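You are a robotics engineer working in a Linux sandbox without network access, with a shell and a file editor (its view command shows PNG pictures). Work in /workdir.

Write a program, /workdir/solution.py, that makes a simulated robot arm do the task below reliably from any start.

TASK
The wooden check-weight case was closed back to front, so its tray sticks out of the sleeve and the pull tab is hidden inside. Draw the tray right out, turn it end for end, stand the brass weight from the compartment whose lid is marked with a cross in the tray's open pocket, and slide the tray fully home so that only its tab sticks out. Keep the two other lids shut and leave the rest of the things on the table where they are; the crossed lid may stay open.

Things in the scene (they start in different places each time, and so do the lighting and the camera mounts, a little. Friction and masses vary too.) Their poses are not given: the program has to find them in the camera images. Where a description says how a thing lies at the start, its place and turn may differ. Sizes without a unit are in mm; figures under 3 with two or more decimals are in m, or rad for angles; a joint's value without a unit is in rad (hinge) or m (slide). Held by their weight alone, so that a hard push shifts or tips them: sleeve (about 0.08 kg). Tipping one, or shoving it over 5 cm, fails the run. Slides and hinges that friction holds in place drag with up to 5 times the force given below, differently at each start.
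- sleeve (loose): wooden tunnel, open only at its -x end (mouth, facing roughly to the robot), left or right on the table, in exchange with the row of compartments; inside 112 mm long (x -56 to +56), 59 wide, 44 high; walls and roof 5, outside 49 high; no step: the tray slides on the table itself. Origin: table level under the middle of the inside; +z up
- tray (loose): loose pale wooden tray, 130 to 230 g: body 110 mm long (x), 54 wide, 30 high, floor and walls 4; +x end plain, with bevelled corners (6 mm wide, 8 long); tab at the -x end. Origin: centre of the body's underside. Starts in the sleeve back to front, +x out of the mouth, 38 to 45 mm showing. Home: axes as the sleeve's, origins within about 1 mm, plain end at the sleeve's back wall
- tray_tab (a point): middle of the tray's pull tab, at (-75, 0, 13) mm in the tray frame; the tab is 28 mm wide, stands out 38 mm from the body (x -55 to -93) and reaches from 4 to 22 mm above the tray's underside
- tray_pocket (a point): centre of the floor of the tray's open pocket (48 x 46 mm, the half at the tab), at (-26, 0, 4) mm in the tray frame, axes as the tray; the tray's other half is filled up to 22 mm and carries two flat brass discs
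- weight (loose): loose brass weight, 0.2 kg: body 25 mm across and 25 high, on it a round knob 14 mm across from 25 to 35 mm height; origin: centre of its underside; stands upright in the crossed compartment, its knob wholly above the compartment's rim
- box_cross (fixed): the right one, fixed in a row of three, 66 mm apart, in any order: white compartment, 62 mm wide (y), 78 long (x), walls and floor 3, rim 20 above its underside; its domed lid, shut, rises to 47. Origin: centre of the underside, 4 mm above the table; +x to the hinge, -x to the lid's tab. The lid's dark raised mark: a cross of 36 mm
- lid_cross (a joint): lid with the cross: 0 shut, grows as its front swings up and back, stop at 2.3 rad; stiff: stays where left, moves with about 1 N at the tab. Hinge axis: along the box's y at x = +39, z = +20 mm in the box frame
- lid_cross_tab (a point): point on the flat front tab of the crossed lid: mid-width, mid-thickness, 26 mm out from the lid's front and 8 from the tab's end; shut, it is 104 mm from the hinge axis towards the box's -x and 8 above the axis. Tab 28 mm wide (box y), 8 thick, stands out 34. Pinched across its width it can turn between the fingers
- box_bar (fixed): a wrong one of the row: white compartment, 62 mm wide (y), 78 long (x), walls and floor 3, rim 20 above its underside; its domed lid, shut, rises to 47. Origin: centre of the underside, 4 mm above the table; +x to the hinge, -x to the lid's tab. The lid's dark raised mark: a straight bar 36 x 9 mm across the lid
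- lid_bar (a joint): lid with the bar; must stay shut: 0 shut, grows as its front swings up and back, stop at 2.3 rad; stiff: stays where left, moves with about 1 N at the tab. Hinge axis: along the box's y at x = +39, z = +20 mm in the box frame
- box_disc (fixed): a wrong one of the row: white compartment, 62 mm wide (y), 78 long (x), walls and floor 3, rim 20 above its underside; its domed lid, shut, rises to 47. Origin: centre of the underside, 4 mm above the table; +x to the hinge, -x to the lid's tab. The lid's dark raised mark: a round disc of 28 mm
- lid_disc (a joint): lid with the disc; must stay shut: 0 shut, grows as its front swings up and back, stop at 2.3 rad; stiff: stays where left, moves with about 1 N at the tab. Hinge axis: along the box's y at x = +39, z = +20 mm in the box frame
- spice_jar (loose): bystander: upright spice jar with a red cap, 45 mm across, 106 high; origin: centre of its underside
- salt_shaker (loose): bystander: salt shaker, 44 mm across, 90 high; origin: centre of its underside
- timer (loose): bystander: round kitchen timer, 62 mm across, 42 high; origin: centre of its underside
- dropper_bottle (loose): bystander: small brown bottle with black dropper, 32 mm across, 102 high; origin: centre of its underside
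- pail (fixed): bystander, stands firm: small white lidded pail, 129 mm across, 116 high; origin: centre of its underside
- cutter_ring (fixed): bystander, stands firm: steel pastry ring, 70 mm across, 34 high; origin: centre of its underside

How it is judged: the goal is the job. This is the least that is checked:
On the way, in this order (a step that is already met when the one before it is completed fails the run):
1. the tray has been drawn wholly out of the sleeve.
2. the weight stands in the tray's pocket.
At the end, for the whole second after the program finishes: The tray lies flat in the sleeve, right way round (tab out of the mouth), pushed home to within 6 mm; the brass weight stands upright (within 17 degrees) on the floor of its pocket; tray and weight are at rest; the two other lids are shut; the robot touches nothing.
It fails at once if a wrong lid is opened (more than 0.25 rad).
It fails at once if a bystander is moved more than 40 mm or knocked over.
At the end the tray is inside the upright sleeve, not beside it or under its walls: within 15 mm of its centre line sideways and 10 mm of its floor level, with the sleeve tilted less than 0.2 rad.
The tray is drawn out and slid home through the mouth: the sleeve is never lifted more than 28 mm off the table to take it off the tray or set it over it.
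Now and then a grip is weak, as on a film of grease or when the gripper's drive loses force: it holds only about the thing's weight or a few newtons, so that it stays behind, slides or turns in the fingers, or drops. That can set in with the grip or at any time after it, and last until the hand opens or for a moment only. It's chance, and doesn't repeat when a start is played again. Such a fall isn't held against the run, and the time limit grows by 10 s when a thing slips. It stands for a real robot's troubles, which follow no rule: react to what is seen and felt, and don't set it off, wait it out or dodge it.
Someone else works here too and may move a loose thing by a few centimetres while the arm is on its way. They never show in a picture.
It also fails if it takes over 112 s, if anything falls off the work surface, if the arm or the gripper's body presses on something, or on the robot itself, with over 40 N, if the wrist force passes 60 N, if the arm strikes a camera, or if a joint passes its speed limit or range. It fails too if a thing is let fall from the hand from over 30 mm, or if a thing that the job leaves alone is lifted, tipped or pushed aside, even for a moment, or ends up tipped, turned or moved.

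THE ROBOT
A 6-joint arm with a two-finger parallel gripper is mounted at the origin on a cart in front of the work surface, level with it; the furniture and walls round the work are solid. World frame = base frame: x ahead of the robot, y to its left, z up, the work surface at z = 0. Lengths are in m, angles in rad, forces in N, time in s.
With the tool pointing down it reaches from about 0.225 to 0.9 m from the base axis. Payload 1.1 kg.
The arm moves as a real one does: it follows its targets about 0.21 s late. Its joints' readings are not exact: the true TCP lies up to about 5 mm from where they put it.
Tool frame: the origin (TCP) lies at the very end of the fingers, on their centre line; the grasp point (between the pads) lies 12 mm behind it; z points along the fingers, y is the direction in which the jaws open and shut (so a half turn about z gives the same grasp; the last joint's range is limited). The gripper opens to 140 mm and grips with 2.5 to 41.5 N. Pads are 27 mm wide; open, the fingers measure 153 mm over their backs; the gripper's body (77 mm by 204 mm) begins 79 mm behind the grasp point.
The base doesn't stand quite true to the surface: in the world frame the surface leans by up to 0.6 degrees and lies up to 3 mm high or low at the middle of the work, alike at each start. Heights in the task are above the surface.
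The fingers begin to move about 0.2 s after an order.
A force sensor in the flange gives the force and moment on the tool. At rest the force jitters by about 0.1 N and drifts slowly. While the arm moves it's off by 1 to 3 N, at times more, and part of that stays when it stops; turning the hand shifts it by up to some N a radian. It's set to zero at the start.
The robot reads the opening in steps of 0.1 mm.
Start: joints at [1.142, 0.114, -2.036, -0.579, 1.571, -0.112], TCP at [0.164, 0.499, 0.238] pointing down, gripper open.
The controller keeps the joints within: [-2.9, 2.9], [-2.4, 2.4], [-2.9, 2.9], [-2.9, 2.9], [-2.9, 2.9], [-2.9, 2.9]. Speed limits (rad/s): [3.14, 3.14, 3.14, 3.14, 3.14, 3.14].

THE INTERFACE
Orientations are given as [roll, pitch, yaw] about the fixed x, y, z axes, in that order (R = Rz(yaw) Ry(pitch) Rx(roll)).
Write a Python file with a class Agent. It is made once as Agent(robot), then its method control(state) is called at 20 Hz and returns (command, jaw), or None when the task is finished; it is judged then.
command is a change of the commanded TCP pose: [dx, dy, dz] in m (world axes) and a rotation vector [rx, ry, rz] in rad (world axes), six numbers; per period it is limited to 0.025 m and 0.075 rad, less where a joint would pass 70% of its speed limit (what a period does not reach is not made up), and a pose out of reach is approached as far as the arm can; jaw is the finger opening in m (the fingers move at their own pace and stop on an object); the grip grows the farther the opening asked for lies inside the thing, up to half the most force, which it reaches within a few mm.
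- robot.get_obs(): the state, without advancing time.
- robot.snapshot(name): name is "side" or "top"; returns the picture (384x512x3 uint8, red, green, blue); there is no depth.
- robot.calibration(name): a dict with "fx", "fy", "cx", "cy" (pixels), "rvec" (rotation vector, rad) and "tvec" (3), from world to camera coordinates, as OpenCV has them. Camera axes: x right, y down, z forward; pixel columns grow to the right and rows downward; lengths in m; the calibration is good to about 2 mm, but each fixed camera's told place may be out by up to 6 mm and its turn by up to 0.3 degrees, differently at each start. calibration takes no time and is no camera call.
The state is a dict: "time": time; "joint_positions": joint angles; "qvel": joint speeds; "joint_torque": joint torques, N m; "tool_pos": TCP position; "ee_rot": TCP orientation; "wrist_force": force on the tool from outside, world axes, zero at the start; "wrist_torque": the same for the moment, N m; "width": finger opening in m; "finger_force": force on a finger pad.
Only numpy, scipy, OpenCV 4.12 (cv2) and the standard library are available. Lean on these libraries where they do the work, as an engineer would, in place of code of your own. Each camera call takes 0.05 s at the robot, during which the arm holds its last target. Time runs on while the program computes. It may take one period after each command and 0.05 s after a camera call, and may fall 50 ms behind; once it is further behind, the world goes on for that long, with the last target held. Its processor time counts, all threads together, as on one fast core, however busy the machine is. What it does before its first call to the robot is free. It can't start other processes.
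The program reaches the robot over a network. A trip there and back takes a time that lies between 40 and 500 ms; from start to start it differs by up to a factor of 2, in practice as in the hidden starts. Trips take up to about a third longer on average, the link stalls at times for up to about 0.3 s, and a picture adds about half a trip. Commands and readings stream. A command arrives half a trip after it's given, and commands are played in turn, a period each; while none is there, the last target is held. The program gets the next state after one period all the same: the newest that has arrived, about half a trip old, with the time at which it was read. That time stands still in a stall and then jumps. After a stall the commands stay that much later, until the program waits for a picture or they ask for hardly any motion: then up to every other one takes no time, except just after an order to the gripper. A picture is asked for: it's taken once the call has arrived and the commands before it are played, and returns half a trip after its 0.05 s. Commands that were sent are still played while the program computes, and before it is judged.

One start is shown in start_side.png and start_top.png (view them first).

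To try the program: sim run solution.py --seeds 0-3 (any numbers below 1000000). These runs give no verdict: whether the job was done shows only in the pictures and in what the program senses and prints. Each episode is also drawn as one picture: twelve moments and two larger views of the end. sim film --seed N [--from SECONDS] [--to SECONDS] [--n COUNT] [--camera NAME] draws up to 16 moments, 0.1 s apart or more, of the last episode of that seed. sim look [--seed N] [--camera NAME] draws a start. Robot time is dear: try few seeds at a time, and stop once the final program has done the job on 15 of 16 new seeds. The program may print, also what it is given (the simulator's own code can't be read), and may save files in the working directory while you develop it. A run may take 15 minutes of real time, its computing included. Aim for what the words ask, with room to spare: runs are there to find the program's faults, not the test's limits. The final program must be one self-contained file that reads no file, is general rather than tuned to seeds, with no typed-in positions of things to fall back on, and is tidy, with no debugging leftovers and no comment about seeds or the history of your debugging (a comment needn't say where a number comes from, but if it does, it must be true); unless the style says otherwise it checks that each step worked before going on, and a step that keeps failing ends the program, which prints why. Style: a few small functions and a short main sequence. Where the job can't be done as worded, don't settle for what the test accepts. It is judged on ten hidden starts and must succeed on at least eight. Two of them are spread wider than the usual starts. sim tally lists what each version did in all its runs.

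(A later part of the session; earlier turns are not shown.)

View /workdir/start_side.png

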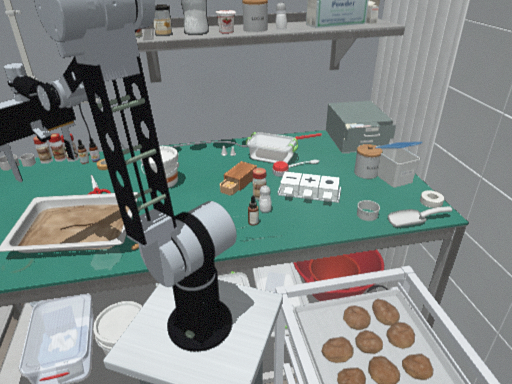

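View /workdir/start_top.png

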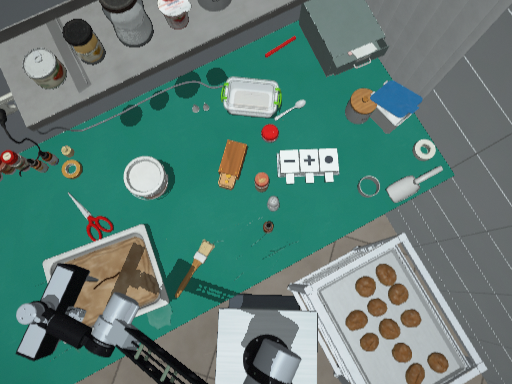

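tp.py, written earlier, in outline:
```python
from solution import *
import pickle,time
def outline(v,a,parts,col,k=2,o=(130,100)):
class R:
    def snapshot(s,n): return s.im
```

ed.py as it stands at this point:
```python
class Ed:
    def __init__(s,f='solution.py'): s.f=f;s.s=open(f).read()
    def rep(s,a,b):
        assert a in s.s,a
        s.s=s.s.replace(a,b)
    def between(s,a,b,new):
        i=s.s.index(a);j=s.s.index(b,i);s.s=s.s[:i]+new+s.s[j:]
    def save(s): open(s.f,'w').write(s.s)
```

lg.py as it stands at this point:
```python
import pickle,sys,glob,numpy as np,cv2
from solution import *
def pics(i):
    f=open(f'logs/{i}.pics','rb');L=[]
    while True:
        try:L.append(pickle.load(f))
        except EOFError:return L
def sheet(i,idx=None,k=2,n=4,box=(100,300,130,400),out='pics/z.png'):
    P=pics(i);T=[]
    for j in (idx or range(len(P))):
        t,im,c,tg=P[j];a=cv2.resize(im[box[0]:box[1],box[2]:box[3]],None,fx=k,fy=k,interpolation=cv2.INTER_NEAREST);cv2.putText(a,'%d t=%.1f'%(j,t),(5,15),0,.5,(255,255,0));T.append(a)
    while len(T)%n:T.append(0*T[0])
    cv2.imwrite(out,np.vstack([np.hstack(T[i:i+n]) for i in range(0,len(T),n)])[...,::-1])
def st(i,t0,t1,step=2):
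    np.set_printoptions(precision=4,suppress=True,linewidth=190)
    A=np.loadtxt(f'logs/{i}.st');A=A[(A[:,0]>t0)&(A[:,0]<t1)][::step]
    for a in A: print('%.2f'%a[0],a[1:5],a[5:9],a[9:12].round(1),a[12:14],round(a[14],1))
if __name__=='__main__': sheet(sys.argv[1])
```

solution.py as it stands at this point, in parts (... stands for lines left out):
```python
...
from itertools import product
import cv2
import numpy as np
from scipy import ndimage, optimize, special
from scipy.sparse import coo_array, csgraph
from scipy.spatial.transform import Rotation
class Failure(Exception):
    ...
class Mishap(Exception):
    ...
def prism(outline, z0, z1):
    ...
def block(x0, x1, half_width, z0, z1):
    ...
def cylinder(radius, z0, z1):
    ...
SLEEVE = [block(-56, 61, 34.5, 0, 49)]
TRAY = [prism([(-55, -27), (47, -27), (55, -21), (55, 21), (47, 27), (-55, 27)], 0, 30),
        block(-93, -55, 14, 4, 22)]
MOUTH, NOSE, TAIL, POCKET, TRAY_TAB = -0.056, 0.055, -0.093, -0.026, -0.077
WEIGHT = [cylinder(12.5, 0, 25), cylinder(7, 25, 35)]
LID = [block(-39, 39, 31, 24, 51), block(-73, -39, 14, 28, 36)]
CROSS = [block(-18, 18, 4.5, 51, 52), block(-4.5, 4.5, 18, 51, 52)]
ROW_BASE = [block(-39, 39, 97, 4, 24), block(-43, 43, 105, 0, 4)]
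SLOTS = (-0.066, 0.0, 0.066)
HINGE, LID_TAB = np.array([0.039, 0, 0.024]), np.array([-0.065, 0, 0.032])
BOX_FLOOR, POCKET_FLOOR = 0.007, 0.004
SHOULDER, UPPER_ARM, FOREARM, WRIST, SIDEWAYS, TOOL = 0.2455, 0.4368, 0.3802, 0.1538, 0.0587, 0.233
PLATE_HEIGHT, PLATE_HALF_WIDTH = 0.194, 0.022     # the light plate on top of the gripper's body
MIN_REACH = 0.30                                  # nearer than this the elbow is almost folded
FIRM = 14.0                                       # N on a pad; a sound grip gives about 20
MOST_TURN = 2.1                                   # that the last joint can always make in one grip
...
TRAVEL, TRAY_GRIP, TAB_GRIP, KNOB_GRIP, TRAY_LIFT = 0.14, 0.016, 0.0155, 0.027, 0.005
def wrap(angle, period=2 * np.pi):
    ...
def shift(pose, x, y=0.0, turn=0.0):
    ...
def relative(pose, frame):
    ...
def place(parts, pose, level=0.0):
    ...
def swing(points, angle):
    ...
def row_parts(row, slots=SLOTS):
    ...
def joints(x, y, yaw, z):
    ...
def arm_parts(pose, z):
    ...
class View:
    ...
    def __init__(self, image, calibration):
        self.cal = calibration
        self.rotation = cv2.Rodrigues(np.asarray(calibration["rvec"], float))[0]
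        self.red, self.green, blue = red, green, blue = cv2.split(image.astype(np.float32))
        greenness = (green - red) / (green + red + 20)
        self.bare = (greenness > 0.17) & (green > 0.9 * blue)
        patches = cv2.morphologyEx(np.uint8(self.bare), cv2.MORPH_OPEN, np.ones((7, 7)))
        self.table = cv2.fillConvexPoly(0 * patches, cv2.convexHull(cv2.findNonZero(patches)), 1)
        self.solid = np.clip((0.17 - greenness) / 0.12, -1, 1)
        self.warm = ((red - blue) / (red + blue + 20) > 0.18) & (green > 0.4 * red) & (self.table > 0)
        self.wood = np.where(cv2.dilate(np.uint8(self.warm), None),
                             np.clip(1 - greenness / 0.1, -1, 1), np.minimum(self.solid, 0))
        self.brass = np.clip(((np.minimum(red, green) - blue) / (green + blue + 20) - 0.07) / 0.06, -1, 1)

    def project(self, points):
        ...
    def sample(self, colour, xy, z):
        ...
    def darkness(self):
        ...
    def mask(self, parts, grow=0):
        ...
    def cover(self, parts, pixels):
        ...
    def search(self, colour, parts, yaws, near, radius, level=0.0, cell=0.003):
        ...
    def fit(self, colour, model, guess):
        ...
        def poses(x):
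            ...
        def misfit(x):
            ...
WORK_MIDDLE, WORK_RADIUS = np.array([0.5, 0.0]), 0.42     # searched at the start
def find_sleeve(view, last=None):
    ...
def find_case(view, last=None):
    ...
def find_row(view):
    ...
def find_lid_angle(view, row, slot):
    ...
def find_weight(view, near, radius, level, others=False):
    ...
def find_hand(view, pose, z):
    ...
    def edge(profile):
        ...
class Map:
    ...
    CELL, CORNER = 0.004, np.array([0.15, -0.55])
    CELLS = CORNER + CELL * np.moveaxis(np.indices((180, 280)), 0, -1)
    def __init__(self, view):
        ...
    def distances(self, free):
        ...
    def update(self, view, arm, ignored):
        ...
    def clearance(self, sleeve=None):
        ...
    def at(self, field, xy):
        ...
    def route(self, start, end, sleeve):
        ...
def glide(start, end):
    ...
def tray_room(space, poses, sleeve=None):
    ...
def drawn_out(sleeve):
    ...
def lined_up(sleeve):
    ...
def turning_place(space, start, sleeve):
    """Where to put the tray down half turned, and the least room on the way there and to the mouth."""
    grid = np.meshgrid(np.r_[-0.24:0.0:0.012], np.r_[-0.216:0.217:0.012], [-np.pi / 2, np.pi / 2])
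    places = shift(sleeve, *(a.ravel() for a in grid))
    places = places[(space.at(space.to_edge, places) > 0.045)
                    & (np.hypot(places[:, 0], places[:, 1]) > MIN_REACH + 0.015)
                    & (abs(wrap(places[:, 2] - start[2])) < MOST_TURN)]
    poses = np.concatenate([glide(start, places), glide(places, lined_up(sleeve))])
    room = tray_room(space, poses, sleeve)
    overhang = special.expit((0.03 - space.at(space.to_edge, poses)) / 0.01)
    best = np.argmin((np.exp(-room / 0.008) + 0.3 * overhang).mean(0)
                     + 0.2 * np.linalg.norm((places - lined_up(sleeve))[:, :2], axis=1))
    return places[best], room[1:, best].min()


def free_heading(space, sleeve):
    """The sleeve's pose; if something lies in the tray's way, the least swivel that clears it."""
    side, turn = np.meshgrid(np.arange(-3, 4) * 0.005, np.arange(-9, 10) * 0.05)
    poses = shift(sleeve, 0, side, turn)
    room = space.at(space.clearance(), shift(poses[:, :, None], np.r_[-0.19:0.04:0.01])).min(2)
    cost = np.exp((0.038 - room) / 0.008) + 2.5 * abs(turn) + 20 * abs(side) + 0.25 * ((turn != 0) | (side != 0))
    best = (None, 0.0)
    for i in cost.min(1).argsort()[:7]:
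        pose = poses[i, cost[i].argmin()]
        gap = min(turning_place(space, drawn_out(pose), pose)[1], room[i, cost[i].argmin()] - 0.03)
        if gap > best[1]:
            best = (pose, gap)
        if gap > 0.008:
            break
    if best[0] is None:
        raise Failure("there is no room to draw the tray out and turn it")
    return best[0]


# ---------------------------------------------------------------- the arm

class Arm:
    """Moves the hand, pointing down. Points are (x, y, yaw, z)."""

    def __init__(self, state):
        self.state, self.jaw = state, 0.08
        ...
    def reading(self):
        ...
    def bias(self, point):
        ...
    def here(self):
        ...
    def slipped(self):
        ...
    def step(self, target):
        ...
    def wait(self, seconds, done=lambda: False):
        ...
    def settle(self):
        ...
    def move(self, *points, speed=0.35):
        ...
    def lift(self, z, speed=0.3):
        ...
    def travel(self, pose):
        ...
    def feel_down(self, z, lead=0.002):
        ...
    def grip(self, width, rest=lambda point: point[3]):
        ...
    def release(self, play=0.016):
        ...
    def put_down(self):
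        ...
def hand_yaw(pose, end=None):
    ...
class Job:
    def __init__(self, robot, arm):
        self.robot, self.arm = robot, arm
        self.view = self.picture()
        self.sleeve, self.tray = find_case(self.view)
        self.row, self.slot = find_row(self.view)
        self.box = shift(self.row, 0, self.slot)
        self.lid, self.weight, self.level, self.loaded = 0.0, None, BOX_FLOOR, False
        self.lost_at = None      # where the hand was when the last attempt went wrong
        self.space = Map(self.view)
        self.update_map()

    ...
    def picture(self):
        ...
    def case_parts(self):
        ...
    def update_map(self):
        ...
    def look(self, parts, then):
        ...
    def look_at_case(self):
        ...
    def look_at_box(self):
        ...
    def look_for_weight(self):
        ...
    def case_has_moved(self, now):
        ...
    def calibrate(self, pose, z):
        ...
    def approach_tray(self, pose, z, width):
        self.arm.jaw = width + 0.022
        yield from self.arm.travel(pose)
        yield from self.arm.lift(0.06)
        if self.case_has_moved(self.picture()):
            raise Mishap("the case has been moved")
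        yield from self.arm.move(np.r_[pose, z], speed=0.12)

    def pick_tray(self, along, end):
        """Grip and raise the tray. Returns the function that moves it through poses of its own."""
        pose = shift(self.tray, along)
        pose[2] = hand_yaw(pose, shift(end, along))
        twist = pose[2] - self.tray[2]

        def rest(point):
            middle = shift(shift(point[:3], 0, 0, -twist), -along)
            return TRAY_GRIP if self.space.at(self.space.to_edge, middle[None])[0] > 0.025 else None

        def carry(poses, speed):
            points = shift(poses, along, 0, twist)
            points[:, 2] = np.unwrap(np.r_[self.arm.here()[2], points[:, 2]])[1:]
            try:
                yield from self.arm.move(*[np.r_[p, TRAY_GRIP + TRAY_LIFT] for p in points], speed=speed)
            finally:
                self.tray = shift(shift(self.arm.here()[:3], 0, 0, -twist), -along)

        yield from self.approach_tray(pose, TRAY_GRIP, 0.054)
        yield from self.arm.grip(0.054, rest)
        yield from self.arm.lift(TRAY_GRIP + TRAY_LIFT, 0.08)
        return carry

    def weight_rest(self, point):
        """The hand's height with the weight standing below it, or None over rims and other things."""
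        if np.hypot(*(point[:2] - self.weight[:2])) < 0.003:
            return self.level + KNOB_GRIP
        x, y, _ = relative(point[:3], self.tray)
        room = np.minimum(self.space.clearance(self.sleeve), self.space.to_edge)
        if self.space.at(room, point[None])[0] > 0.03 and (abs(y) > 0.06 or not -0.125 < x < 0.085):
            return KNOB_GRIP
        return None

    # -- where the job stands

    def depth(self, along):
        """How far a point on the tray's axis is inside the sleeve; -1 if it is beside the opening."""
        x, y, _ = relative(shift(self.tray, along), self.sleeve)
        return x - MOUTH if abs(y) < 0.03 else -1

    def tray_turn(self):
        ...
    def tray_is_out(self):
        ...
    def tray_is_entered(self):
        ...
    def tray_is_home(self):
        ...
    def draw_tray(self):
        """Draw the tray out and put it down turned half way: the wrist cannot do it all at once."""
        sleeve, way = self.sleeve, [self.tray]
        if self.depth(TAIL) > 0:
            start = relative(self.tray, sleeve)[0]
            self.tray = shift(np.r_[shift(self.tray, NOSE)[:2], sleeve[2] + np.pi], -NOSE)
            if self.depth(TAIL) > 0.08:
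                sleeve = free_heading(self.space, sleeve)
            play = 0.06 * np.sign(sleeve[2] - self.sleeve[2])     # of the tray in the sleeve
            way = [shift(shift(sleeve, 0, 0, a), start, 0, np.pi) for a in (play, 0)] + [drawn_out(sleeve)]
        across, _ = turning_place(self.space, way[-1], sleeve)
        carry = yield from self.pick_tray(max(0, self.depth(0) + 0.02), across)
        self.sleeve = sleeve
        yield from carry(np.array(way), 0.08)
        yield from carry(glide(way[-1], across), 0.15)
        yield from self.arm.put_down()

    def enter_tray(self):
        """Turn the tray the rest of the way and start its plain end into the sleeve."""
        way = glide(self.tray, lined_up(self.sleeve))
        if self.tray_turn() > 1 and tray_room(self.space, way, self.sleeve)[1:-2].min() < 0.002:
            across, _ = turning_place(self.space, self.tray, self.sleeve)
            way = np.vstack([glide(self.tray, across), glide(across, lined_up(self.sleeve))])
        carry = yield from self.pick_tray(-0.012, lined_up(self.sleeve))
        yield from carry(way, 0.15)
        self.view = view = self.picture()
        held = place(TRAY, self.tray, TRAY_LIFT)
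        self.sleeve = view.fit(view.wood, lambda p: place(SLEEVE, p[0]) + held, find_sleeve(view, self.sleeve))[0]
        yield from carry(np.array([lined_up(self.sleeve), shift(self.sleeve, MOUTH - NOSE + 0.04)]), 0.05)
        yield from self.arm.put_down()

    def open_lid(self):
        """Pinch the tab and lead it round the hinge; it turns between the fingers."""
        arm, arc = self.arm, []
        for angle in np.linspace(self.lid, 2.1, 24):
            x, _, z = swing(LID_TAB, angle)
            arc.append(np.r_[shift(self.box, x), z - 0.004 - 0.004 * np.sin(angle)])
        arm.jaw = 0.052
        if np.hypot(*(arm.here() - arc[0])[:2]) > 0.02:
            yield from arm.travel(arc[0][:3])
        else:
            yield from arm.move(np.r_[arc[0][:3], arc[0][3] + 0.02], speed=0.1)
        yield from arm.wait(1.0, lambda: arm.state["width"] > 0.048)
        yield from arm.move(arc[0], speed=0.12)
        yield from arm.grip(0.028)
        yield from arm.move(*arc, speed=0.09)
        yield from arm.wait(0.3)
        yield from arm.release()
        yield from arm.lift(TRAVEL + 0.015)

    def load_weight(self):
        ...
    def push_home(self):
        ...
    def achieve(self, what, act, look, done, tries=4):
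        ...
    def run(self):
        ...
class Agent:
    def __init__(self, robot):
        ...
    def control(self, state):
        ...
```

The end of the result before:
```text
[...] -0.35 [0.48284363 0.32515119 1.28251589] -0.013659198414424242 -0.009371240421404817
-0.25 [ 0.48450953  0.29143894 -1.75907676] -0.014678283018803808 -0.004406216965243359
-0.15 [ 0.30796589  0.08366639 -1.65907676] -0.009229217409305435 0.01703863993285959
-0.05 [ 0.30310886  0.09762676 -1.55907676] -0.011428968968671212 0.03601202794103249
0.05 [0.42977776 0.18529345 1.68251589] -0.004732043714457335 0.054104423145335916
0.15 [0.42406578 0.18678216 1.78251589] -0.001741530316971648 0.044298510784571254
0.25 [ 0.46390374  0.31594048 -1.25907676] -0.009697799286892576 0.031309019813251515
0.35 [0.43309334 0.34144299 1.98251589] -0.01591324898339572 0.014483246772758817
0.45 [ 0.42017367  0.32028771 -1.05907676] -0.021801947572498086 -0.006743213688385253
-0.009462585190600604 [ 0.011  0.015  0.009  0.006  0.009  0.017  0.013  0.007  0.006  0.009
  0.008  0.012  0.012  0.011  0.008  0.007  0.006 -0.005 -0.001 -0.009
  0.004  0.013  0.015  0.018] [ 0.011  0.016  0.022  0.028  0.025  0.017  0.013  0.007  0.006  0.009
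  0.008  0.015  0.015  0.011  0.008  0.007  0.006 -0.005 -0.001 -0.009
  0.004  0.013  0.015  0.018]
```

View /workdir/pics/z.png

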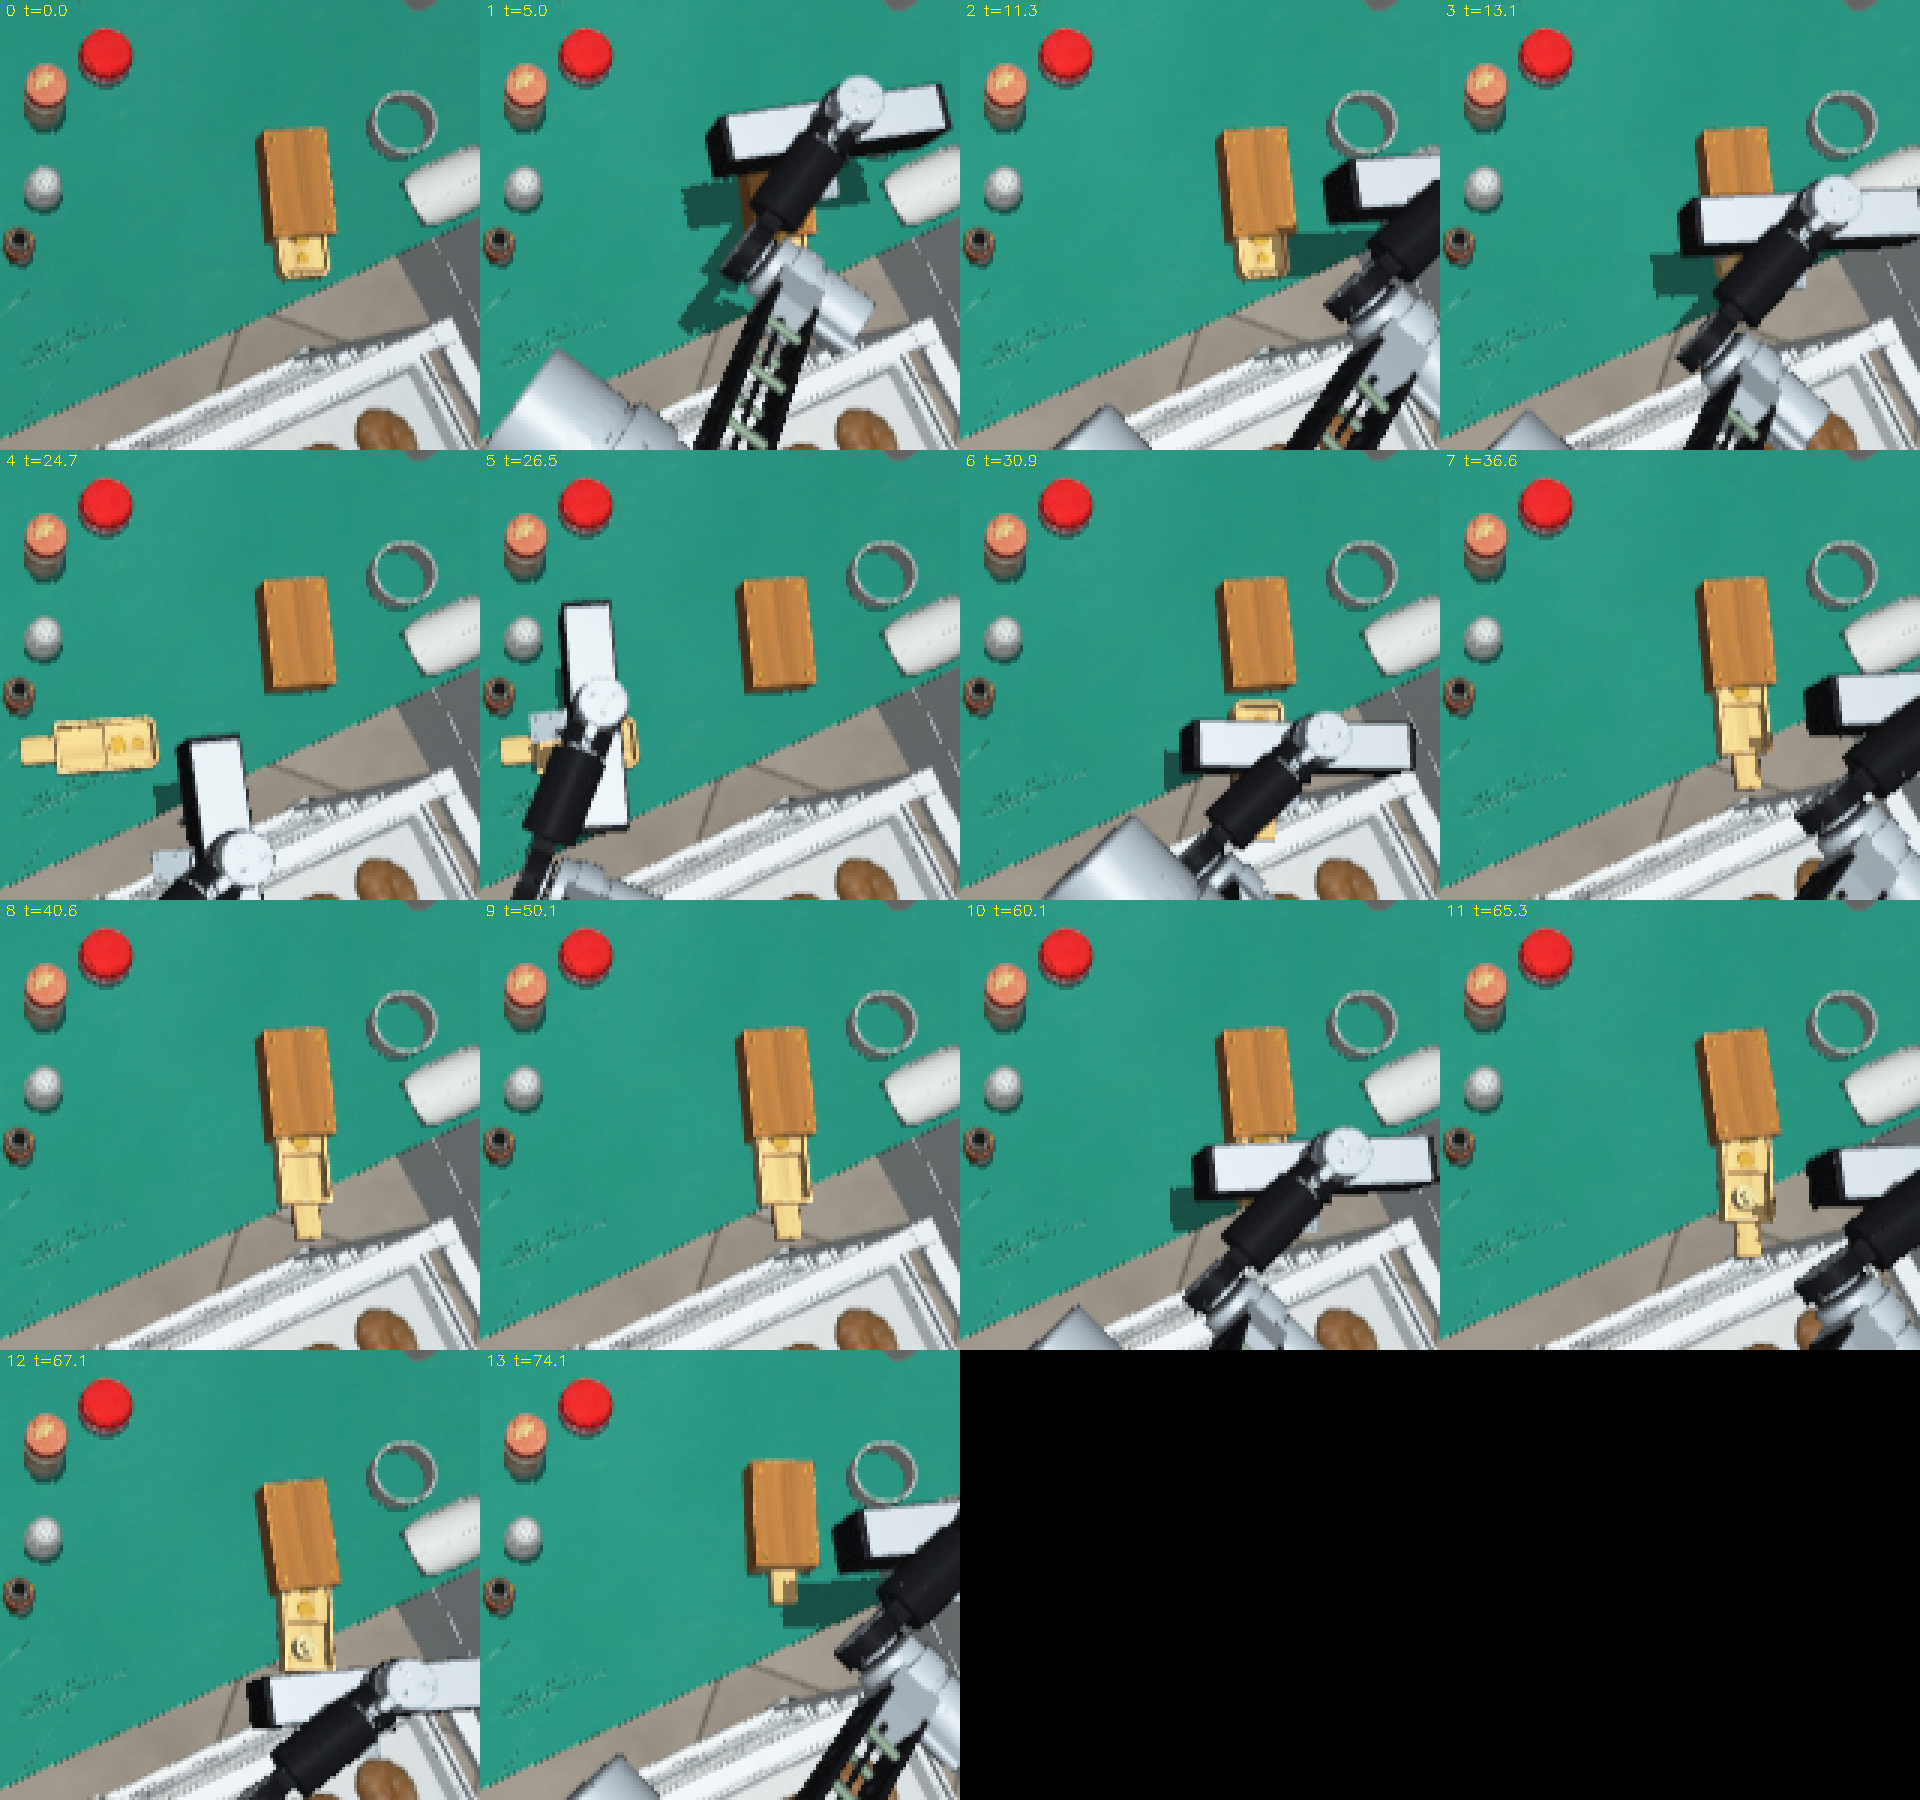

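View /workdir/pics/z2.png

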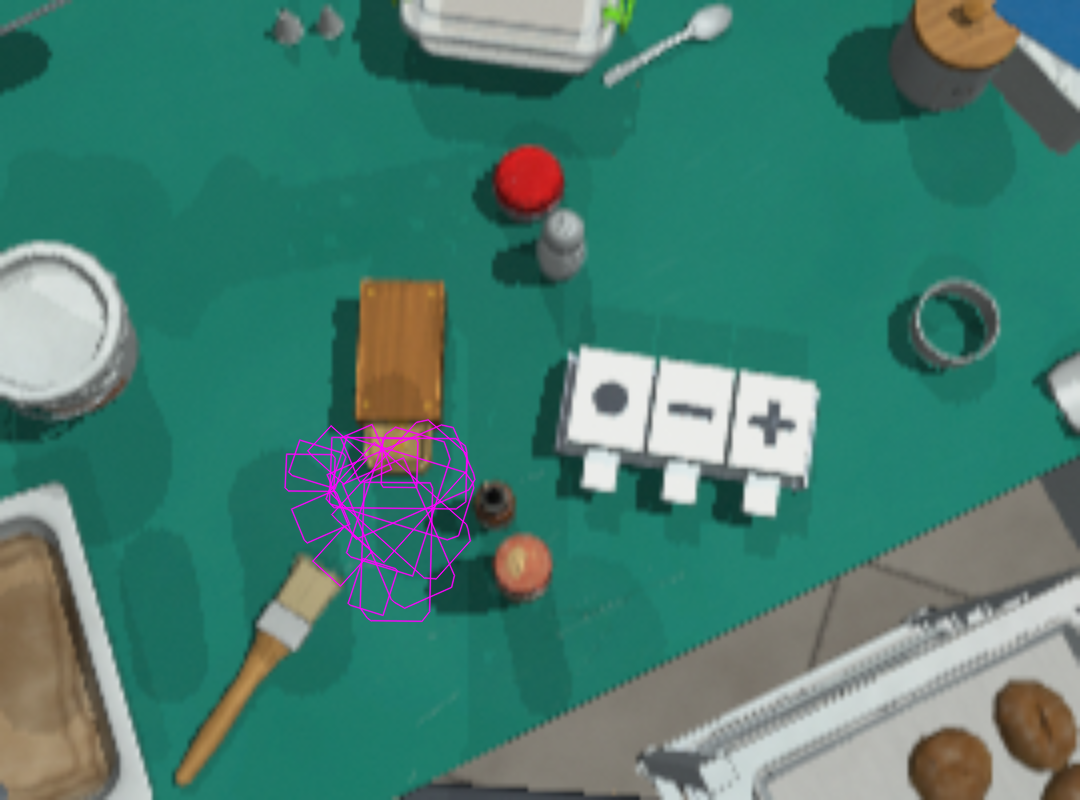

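```bash
cd /workdir; python3 - <<'E'
from tp import *
o=[]
for s,im,c in I:
    v=View(im,c);sl,tr=find_case(v);f=im.astype(float);r,g,b=f[...,0],f[...,1],f[...,2];sat=(r-b)/(r+b+20)
    m=v.mask(place([block(28,50,20,30,31)],tr))
    near=(cv2.dilate(v.table,None,iterations=22)>0)&(cv2.dilate(v.table,None,iterations=2)==0);near[:200]=0;near[:,:290]=0;near[:,400:]=0
    o.append((s,*np.percentile(sat[m],[5,50]),*np.percentile(sat[near],[60,90,99]),np.percentile(r[m],50),np.percentile(r[near&(sat>.06)],90)))
o=np.array(o);np.set_printoptions(precision=3,suppress=True,linewidth=150)
print(o[o[:,1].argsort()][:10]);print(o[o[:,5].argsort()][-10:]);print(o[(o[:,1]-o[:,5]).argsort()][:8])
E
```

```text
Traceback (most recent call last):
  File "<stdin>", line 7, in <module>
IndexError: index -1 is out of bounds for axis 0 with size 0
```

```bash
cd /workdir; python3 - <<'E'
from tp import *
o=[]
for s,im,c in I:
    v=View(im,c);sl,tr=find_case(v);f=im.astype(float);r,g,b=f[...,0],f[...,1],f[...,2];sat=(r-b)/(r+b+20)
    m=v.mask(place([block(28,50,20,29,30)],tr))
    near=(cv2.dilate(v.table,None,iterations=22)>0)&(cv2.dilate(v.table,None,iterations=2)==0);near[:200]=0;near[:,:290]=0;near[:,400:]=0
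    if not near.any(): print('no floor',s);continue
    o.append((s,*np.percentile(sat[m],[5,50]),*np.percentile(sat[near],[60,90,99]),np.percentile(r[m],50),(sat[near]>.06).mean(),v.table.mean()))
o=np.array(o);np.set_printoptions(precision=3,suppress=True,linewidth=150)
print(o[o[:,1].argsort()][:10]);print(o[o[:,5].argsort()][-10:]);print(o[(o[:,1]-o[:,5]).argsort()][:8]);print(np.sort(o[:,-1]))
E
```

```text
[[155.      0.155   0.197   0.069   0.09    0.096 210.      0.403   0.507]
 [185.      0.169   0.189   0.065   0.071   0.075 220.      0.464   0.5  ]
 [  8.      0.177   0.221   0.059   0.066   0.071 239.      0.377   0.493]
 [120.      0.186   0.222   0.01    0.092   0.097 242.      0.368   0.498]
 [196.      0.191   0.227   0.079   0.086   0.091 236.      0.436   0.507]
 [106.      0.195   0.274   0.048   0.054   0.058 219.      0.002   0.493]
 [188.      0.198   0.221   0.057   0.066   0.07  236.5     0.303   0.502]
 [103.      0.203   0.226   0.1     0.108   0.112 245.      0.461   0.491]
 [204.      0.204   0.227   0.052   0.058   0.063 237.5     0.026   0.498]
 [134.      0.207   0.263   0.07    0.081   0.086 238.      0.458   0.509]]
[[  7.      0.285   0.295   0.009   0.095   0.101 219.      0.336   0.509]
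 [200.      0.261   0.268   0.086   0.096   0.101 207.      0.428   0.499]
 [175.      0.26    0.273   0.088   0.098   0.102 222.      0.433   0.507]
 [  9.      0.264   0.284   0.095   0.101   0.106 234.      0.534   0.498]
 [160.      0.238   0.271   0.092   0.101   0.106 214.      0.455   0.497]
 [130.      0.235   0.247   0.034   0.099   0.107 217.      0.388   0.497]
 [136.      0.254   0.263   0.076   0.103   0.109 219.      0.441   0.494]
 [201.      0.231   0.269   0.095   0.105   0.11  217.5     0.446   0.48 ]
 [150.      0.264   0.275   0.099   0.106   0.11  220.5     0.489   0.502]
 [103.      0.203   0.226   0.1     0.108   0.112 245.      0.461   0.491]]
[[155.      0.155   0.197   0.069   0.09    0.096 210.      0.403   0.507]
 [120.      0.186   0.222   0.01    0.092   0.097 242.      0.368   0.498]
 [103.      0.203   0.226   0.1     0.108   0.112 245.      0.461   0.491]
 [185.      0.169   0.189   0.065   0.071   0.075 220.      0.464   0.5  ]
 [196.      0.191   0.227   0.079   0.086   0.091 236.      0.436   0.507]
 [  8.      0.177   0.221   0.059   0.066   0.071 239.      0.377   0.493]
 [105.      0.208   0.245   0.083   0.093   0.097 245.      0.433   0.505]
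 [201.      0.231   0.269   0.095   0.105   0.11  217.5     0.446   0.48 ]]
[0.479 0.48  0.481 0.487 0.487 0.488 0.488 0.488 0.489 0.489 0.489 0.489 0.489 0.49  0.491 0.491 0.491 0.491 0.491 0.491 0.492 0.492 0.492 0.492
 0.493 0.493 0.493 0.493 0.493 0.494 0.494 0.494 0.494 0.494 0.494 0.494 0.494 0.495 0.495 0.495 0.495 0.495 0.495 0.495 0.495 0.496 0.496 0.496
 0.496 0.496 0.496 0.497 0.497 0.497 0.497 0.497 0.497 0.497 0.498 0.498 0.498 0.498 0.498 0.498 0.499 0.499 0.499 0.499 0.499 0.5   0.5   0.5
 0.5   0.5   0.5   0.5   0.501 0.501 0.501 0.501 0.501 0.502 0.502 0.502 0.502 0.502 0.502 0.503 0.503 0.503 0.503 0.504 0.504 0.504 0.504 0.505
 0.505 0.505 0.505 0.505 0.505 0.505 0.505 0.505 0.505 0.506 0.506 0.506 0.507 0.507 0.507 0.507 0.507 0.507 0.507 0.508 0.508 0.508 0.508 0.508
 0.509 0.509 0.509 0.509 0.51  0.51  0.511 0.511 0.511 0.512 0.512 0.513]
```

```bash
cd /workdir; python3 - <<'E'
from ed import *
e=Ed()
e.between("        self.warm =","        self.brass","""        self.warm = (((red - blue) / (red + blue + 20) > 0.14) & (green > 0.4 * red)
                     & (cv2.dilate(self.table, None, iterations=25) > 0))     # the tray may overhang
        self.wood = np.where(cv2.dilate(np.uint8(self.warm), None), np.clip(1 - greenness / 0.1, -1, 1),
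                             np.minimum(self.solid, 0))
        self.wood[(self.table == 0) & ~self.warm] = -1
""")
e.between("    best = np.argmin((np.exp(-room","def free_heading","""    crowding = np.exp(-np.maximum(room, -0.005) / 0.008)
    best = np.argmin((crowding + 0.3 * overhang).mean(0) + np.exp((0.002 - room[len(room) // 2]) / 0.004)
                     + 0.2 * np.linalg.norm((places - lined_up(sleeve))[:, :2], axis=1))
    return places[best], room[1:, best].min()


""")
e.between("    best = (None, 0.0)","# ---------------------------------------------------------------- the arm","""    choices = [(i, cost[i].argmin()) for i in cost.min(1).argsort()[:5]]
    choices = [poses[choice] for choice in choices if room[choice] > 0.035]
    if not choices:
        raise Failure("there is no room to draw the tray out")
    return next((p for p in choices if turning_place(space, drawn_out(p), p)[1] > 0.008), choices[0])


""")
e.between("    def pick_tray","    def weight_rest",'''    def pick_tray(self, along, end):
        """Grip the tray at a point of its axis, with the wrist ready for the way to `end`."""
        pose = shift(self.tray, along)
        pose[2] = hand_yaw(pose, shift(end, along))
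        self.in_hand = relative(self.tray, pose)
        yield from self.approach_tray(pose, TRAY_GRIP, 0.054)
        yield from self.arm.grip(0.054, self.tray_rest)
        yield from self.arm.lift(TRAY_GRIP + TRAY_LIFT, 0.08)

    def carry_tray(self, poses, speed):
        """Move the tray through poses of its own, at the present height."""
        here = self.arm.here()
        points = shift(poses, *relative(np.zeros(3), self.in_hand))
        points[:, 2] = np.unwrap(np.r_[here[2], points[:, 2]])[1:]
        try:
            yield from self.arm.move(*[np.r_[p, here[3]] for p in points], speed=speed)
        finally:
            self.tray = shift(self.arm.here()[:3], *self.in_hand)

    def swing_tray(self, end):
        """Take the tray to a pose just above the table, or over the top of things if they are in the way."""
        way = glide(self.tray, end)
        if self.tray_turn() > 0.3 and tray_room(self.space, way, self.sleeve)[1:-1].min() < 0.003:
            yield from self.arm.lift(TRAVEL, 0.15)
        yield from self.carry_tray(way, 0.15)
        if self.arm.here()[3] > 0.05:
            yield from self.arm.settle()
            yield from self.arm.lift(TRAY_GRIP + TRAY_LIFT, 0.15)

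    def tray_rest(self, point):
        """The hand's height with the tray standing below it, or None over the edge or high up."""
        inside = self.space.at(self.space.to_edge, shift(point[None, :3], *self.in_hand))[0]
        return TRAY_GRIP if inside > 0.025 and point[3] < 0.03 else None

''')
e.between("        carry = yield from self.pick_tray(max","    def open_lid",'''        yield from self.pick_tray(max(0, self.depth(0) + 0.02), across)
        self.sleeve = sleeve
        yield from self.carry_tray(np.array(way), 0.08)
        yield from self.swing_tray(across)
        yield from self.arm.put_down()

    def enter_tray(self):
        """Turn the tray the rest of the way and start its plain end into the sleeve."""
        yield from self.pick_tray(-0.017, lined_up(self.sleeve))
        yield from self.swing_tray(lined_up(self.sleeve))
        self.view = view = self.picture()
        held = place(TRAY, self.tray, TRAY_LIFT)
        self.sleeve = view.fit(view.wood, lambda p: place(SLEEVE, p[0]) + held, find_sleeve(view, self.sleeve))[0]
        yield from self.carry_tray(np.array([lined_up(self.sleeve), shift(self.sleeve, MOUTH - NOSE + 0.047)]), 0.05)
        yield from self.arm.put_down()

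''')
e.rep("        self.lost_at = None      # where","        self.in_hand = None      # the tray's pose in the hand's frame\n        self.lost_at = None      # where")
e.save()
E
OMP_NUM_THREADS=1 python3 tp.py | grep -E "room [0-9]\.|no room|len 0.00|room -|Error"; python3 - <<'E'
from lg import *
P=pics('394_3226');s,t=find_case(View(*P[0][1:3]))
for k in (2,4,7,8,9,11,13):
    s,t=find_case(View(*P[k][1:3]),s);print(k,s.round(4),relative(t,s).round(4))
E
cat solution.py dbg.py > dev.py; sim run dev.py --seeds 124,207,6,7,9,10 | grep -v -E "feel_down|grip w"
```

```text
207 [0. 0. 0.] room -19.0 -19.0 len 0.44
216 [ 0.    0.   -0.25] room 16.7 16.7 len 0.00
2 [ 0.5448 -0.2693  0.1434] [-4.3100e-02 -4.0000e-04 -3.1333e+00]
4 [ 0.5445 -0.269   0.1463] [-0.1065  0.2143 -1.554 ]
7 [ 0.5447 -0.2689  0.1452] [-0.0709  0.0001 -0.0047]
8 [ 0.5447 -0.2689  0.1455] [-0.0705  0.0002 -0.0024]
9 [ 0.5447 -0.2689  0.1455] [-0.0705  0.0002 -0.004 ]
11 [ 0.5422 -0.2713  0.1918] [-0.0865  0.0024 -0.1078]
13 [ 0.5653 -0.2739  0.0843] [ 0.0015 -0.001   0.018 ]
seed 124: ran (75.38 s, 1.99 s of it while the program computed)
  peaks (forces smoothed over 0.04 s; joint_speed as a share of its limit): {'wrist_N': 14.45, 'joint_speed': 0.41}
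  printed:
    log 394_3426
      0.0-  9.9 calibrate (array([ 0.5445, -0.2692]), array([-0.0103, -0.0011,  0.    , -0.0065]))
      9.9- 11.2 case [ 0.545 -0.269  0.143] rel [-0.0432 -0.0004 -3.1311] dS [ 0.2 -0.2  1. ] dT [ 0.   0.3 -7.4] dTw [ 0.  -0.3]
     21.2- 24.5 case [ 0.545 -0.269  0.146] rel [-0.1066  0.2144 -1.5537] dS [-0.2  0.3  2.9] dT [ 1.6  0.6 20. ] dTw [ 0.8 -1.5]
     35.2- 36.6 case [ 0.545 -0.269  0.145] rel [-0.064   0.0002 -0.0059] dS [ 0.2  0.  -0.5] dT [ 0.2  0.2 -6.4] dTw [0.2 0.3]
     36.6- 42.7 calibrate (array([0.5605, 0.2488]), array([-0.0091, -0.0022,  0.    , -0.0017]))
     49.1- 50.1 look_at_box lid 2.07 weight [-0.0072 -0.0019 -0.0481]
     64.2- 65.5 case [ 0.545 -0.269  0.145] rel [-0.064   0.0002 -0.006 ] dS [ 0.  -0.  -0.1] dT [-0.  -0.  -0.1] dTw [-0. -0.]
     72.0- 73.3 case [ 0.549 -0.268  0.14 ] rel [ 0.0009 -0.0005  0.0012] dS [ 4.4  0.2 -4.7] dT [ 5.3 -0.3 -3.5] dTw [5.3 0.5]
    done
seed 207: ran (70.22 s, 2.3 s of it while the program computed)
  peaks (forces smoothed over 0.04 s; joint_speed as a share of its limit): {'wrist_N': 23.87, 'joint_speed': 0.46}
  printed:
    log 1002_3430
      0.0-  7.0 calibrate (array([0.5305, 0.1483]), array([ 0.0028, -0.0019,  0.    , -0.0025]))
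      7.0-  8.5 case [0.531 0.148 0.061] rel [-0.04    0.0022 -3.1066] dS [ 0.   0.1 -0.9] dT [  0.1   1.8 -53.9] dTw [ 0.1 -1.8]
     18.0- 21.2 case [0.53  0.148 0.06 ] rel [-0.108   0.0349 -1.5663] dS [-0.3 -0.  -0.6] dT [ 1.1 -0.3  3.8] dTw [-0.3 -1.1]
     33.0- 34.5 case [0.531 0.148 0.06 ] rel [-0.0666 -0.0022 -0.0102] dS [ 0.4  0.  -0.4] dT [ -2.2  -2.2 -10.6] dTw [-2.1 -2.3]
     34.5- 41.0 calibrate (array([ 0.4349, -0.1545]), array([-0.0002,  0.0008,  0.    , -0.0055]))
     46.9- 47.8 look_at_box lid 2.04 weight [ 0.0022 -0.0039  0.0876]
     59.3- 60.7 case [0.531 0.148 0.06 ] rel [-0.0666 -0.0023 -0.0106] dS [ 0.  -0.  -0.4] dT [-0.  -0.  -0.8] dTw [-0. -0.]
     66.9- 68.4 case [0.537 0.148 0.068] rel [ 0.     -0.0014 -0.0153] dS [ 6.4 -0.4  8.2] dT [ 6.4 -1.9 -7.1] dTw [ 6.5 -1.5]
    done
seed 6: ran (48.92 s, 1.56 s of it while the program computed)
  peaks (forces smoothed over 0.04 s; joint_speed as a share of its limit): {'wrist_N': 21.2, 'joint_speed': 0.47}
  printed:
    log 2284_3429
      0.0-  7.8 calibrate (array([0.6422, 0.1046]), array([-0.0024, -0.0027,  0.    , -0.0026]))
      7.8-  9.3 case [ 0.643  0.105 -0.071] rel [-0.0453 -0.0011  3.1207] dS [0.3 0.1 0.5] dT [ 0.   0.2 -4.4] dTw [-0.  -0.2]
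     19.0- 22.2 case [ 0.642  0.105 -0.071] rel [-0.1785  0.0333 -1.582 ] dS [-0.7 -0.1  0.3] dT [  2.8   0.8 -11. ] dTw [ 0.6 -2.9]
     31.9- 33.5 case [ 0.642  0.105 -0.071] rel [-0.0652 -0.0017 -0.0005] dS [ 0.6  0.  -1.3] dT [-0.6 -1.6 -1.8] dTw [-0.7 -1.5]
     33.5- 40.1 calibrate (array([ 0.4418, -0.1489]), array([-0.0035,  0.0003,  0.    , -0.0055]))
     46.3- 47.2 look_at_box lid 2.04 weight None
    stopped: the weight is not to be seen standing anywhere
seed 7: ran (70.93 s, 1.98 s of it while the program computed)
  peaks (forces smoothed over 0.04 s; joint_speed as a share of its limit): {'wrist_N': 14.78, 'joint_speed': 0.52}
  printed:
    log 2883_3431
      0.0-  9.2 calibrate (array([ 0.5716, -0.2511]), array([-0.0051, -0.0025,  0.    , -0.0062]))
      9.2- 10.4 case [ 0.572 -0.251 -0.166] rel [-0.0423 -0.0016  3.097 ] dS [ 0.1 -0.2  3. ] dT [ 0.4  0.3 -4.4] dTw [-0.5 -0.2]
     20.1- 23.4 case [ 0.572 -0.251 -0.167] rel [-0.155   0.0838  1.5612] dS [-0.   0.1 -1. ] dT [  0.   -1.1 -10.6] dTw [ 1.1 -0.2]
     33.0- 34.4 case [ 0.572 -0.251 -0.166] rel [-0.0626 -0.0002 -0.0024] dS [-0.1 -0.1  1.1] dT [ 1.3 -0.3 -1.2] dTw [ 1.2 -0.5]
     34.4- 39.8 calibrate (array([0.612 , 0.0409]), array([-0.0032, -0.0035,  0.    , -0.0034]))
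     45.8- 46.7 look_at_box lid 2.28 weight [-0.0026  0.0047 -0.0155]
     59.9- 61.3 case [ 0.572 -0.251 -0.166] rel [-0.0626 -0.0001 -0.0021] dS [ 0. -0. -0.] dT [-0.   0.1  0.3] dTw [-0.   0.1]
     67.6- 69.0 case [ 0.576 -0.252 -0.163] rel [0.0026 0.0013 0.0153] dS [ 4.4 -0.1  2.7] dT [ 7.1  1.2 18. ] dTw [7.2 0. ]
    done
seed 9: ran (68.98 s, 2.06 s of it while the program computed)
  peaks (forces smoothed over 0.04 s; joint_speed as a share of its limit): {'wrist_N': 16.62, 'joint_speed': 0.47}
  printed:
    log 1910_3459
      0.0-  8.9 calibrate (array([ 0.6348, -0.2287]), array([-0.0095, -0.0041,  0.    , -0.0058]))
      8.9- 10.2 case [ 0.635 -0.229  0.156] rel [-0.0429 -0.0018  3.0812] dS [ 0.1 -0.  -0.3] dT [-0.   0.1 -3.1] dTw [ 0.  -0.1]
     19.4- 22.7 case [ 0.634 -0.229  0.162] rel [-0.1562  0.0121  1.5437] dS [-0.6 -0.   5.3] dT [ -0.8   0.9 -21.8] dTw [-0.7 -0.9]
     31.8- 33.2 case [ 0.635 -0.229  0.157] rel [-0.0643 -0.001  -0.0009] dS [ 0.5 -0.  -5.8] dT [ 0.2 -0.6 -6.7] dTw [ 0.3 -0.6]
     33.2- 38.8 calibrate (array([0.5054, 0.1613]), array([-0.0086, -0.0051,  0.    , -0.0026]))
     44.7- 45.5 look_at_box lid 2.04 weight [-0.0004  0.0008 -0.4406]
     58.4- 59.7 case [ 0.635 -0.229  0.157] rel [-0.0644 -0.001  -0.0028] dS [-0.   0.   0.1] dT [-0.1 -0.  -1.8] dTw [-0.1 -0.1]
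     65.8- 67.1 case [ 0.64  -0.228  0.153] rel [ 0.0021 -0.0006  0.0058] dS [ 5.   0.3 -3.8] dT [ 7.2 -0.3  2. ] dTw [7.1 0.9]
    done
seed 10: ran (84.25 s, 2.75 s of it while the program computed)
  peaks (forces smoothed over 0.04 s; joint_speed as a share of its limit): {'wrist_N': 22.14, 'joint_speed': 0.5}
  printed:
    log 3844_3467
      0.0-  8.0 calibrate (array([0.6456, 0.0975]), array([-0.0016, -0.004 ,  0.    , -0.0027]))
      8.0-  9.4 case [ 0.646  0.097 -0.206] rel [-0.0396 -0.0002  3.1025] dS [0.3 0.  1.6] dT [-0.  -0.1  2. ] dTw [0.  0.1]
       !! 13.5 ('the fingers did not get a firm grip',) 0.054 6.665067316498607
     14.0- 15.6 case [ 0.646  0.099 -0.215] rel [-0.0387  0.0015 -3.1363] dS [-0.2  1.1 -8.7] dT [-0.7 -0.9 -3.4] dTw [0.8 0.8]
    drawing the tray out: the fingers did not get a firm grip
     25.4- 28.6 case [ 0.645  0.099 -0.214] rel [-0.178   0.0727 -1.5744] dS [-0.8  0.1  0.3] dT [-0.7  1.2 -3.3] dTw [1.3 0.4]
     38.2- 39.7 case [ 0.646  0.099 -0.215] rel [-0.0633  0.0007 -0.0018] dS [ 0.8  0.  -1.1] dT [ 1.5  0.8 -2.9] dTw [1.6 0.5]
     39.7- 46.0 calibrate (array([ 0.424 , -0.1513]), array([-0.0023, -0.0032,  0.    , -0.0056]))
     52.0- 52.9 look_at_box lid 2.01 weight [-0.0049  0.0013 -0.2886]
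       !! 57.5 ('the fingers did not get a firm grip',) 0.012240000000000001 9.585892762825097
     58.0- 59.8 case [ 0.646  0.099 -0.215] rel [-0.0633  0.0007 -0.0021] dS [ 0.  -0.   0.2] dT [-0.  -0.  -0.2] dTw [-0. -0.]
     59.8- 61.0 look_at_box lid 2.01 weight [-0.0044  0.0026 -0.0813]
    loading the weight: the fingers did not get a firm grip
     73.4- 74.9 case [ 0.646  0.099 -0.215] rel [-0.0633  0.0007 -0.0018] dS [-0.  -0.  -0.1] dT [-0.   0.   0.3] dTw [-0.  0.]
     80.9- 82.3 case [ 0.65   0.098 -0.222] rel [ 0.0016 -0.0023 -0.0256] dS [ 4.5  0.5 -7.2] dT [  6.1  -1.8 -32.8] dTw [ 5.6 -3. ]
    done
seed 6 drawn, picture: /workdir/pics/film_34_6.png
seed 7 drawn, picture: /workdir/pics/film_34_7.png
seed 9 drawn, picture: /workdir/pics/film_34_9.png
seed 10 drawn, picture: /workdir/pics/film_34_10.png
seed 124 drawn, picture: /workdir/pics/film_34_124.png
seed 207 drawn, picture: /workdir/pics/film_34_207.png
6 run
```

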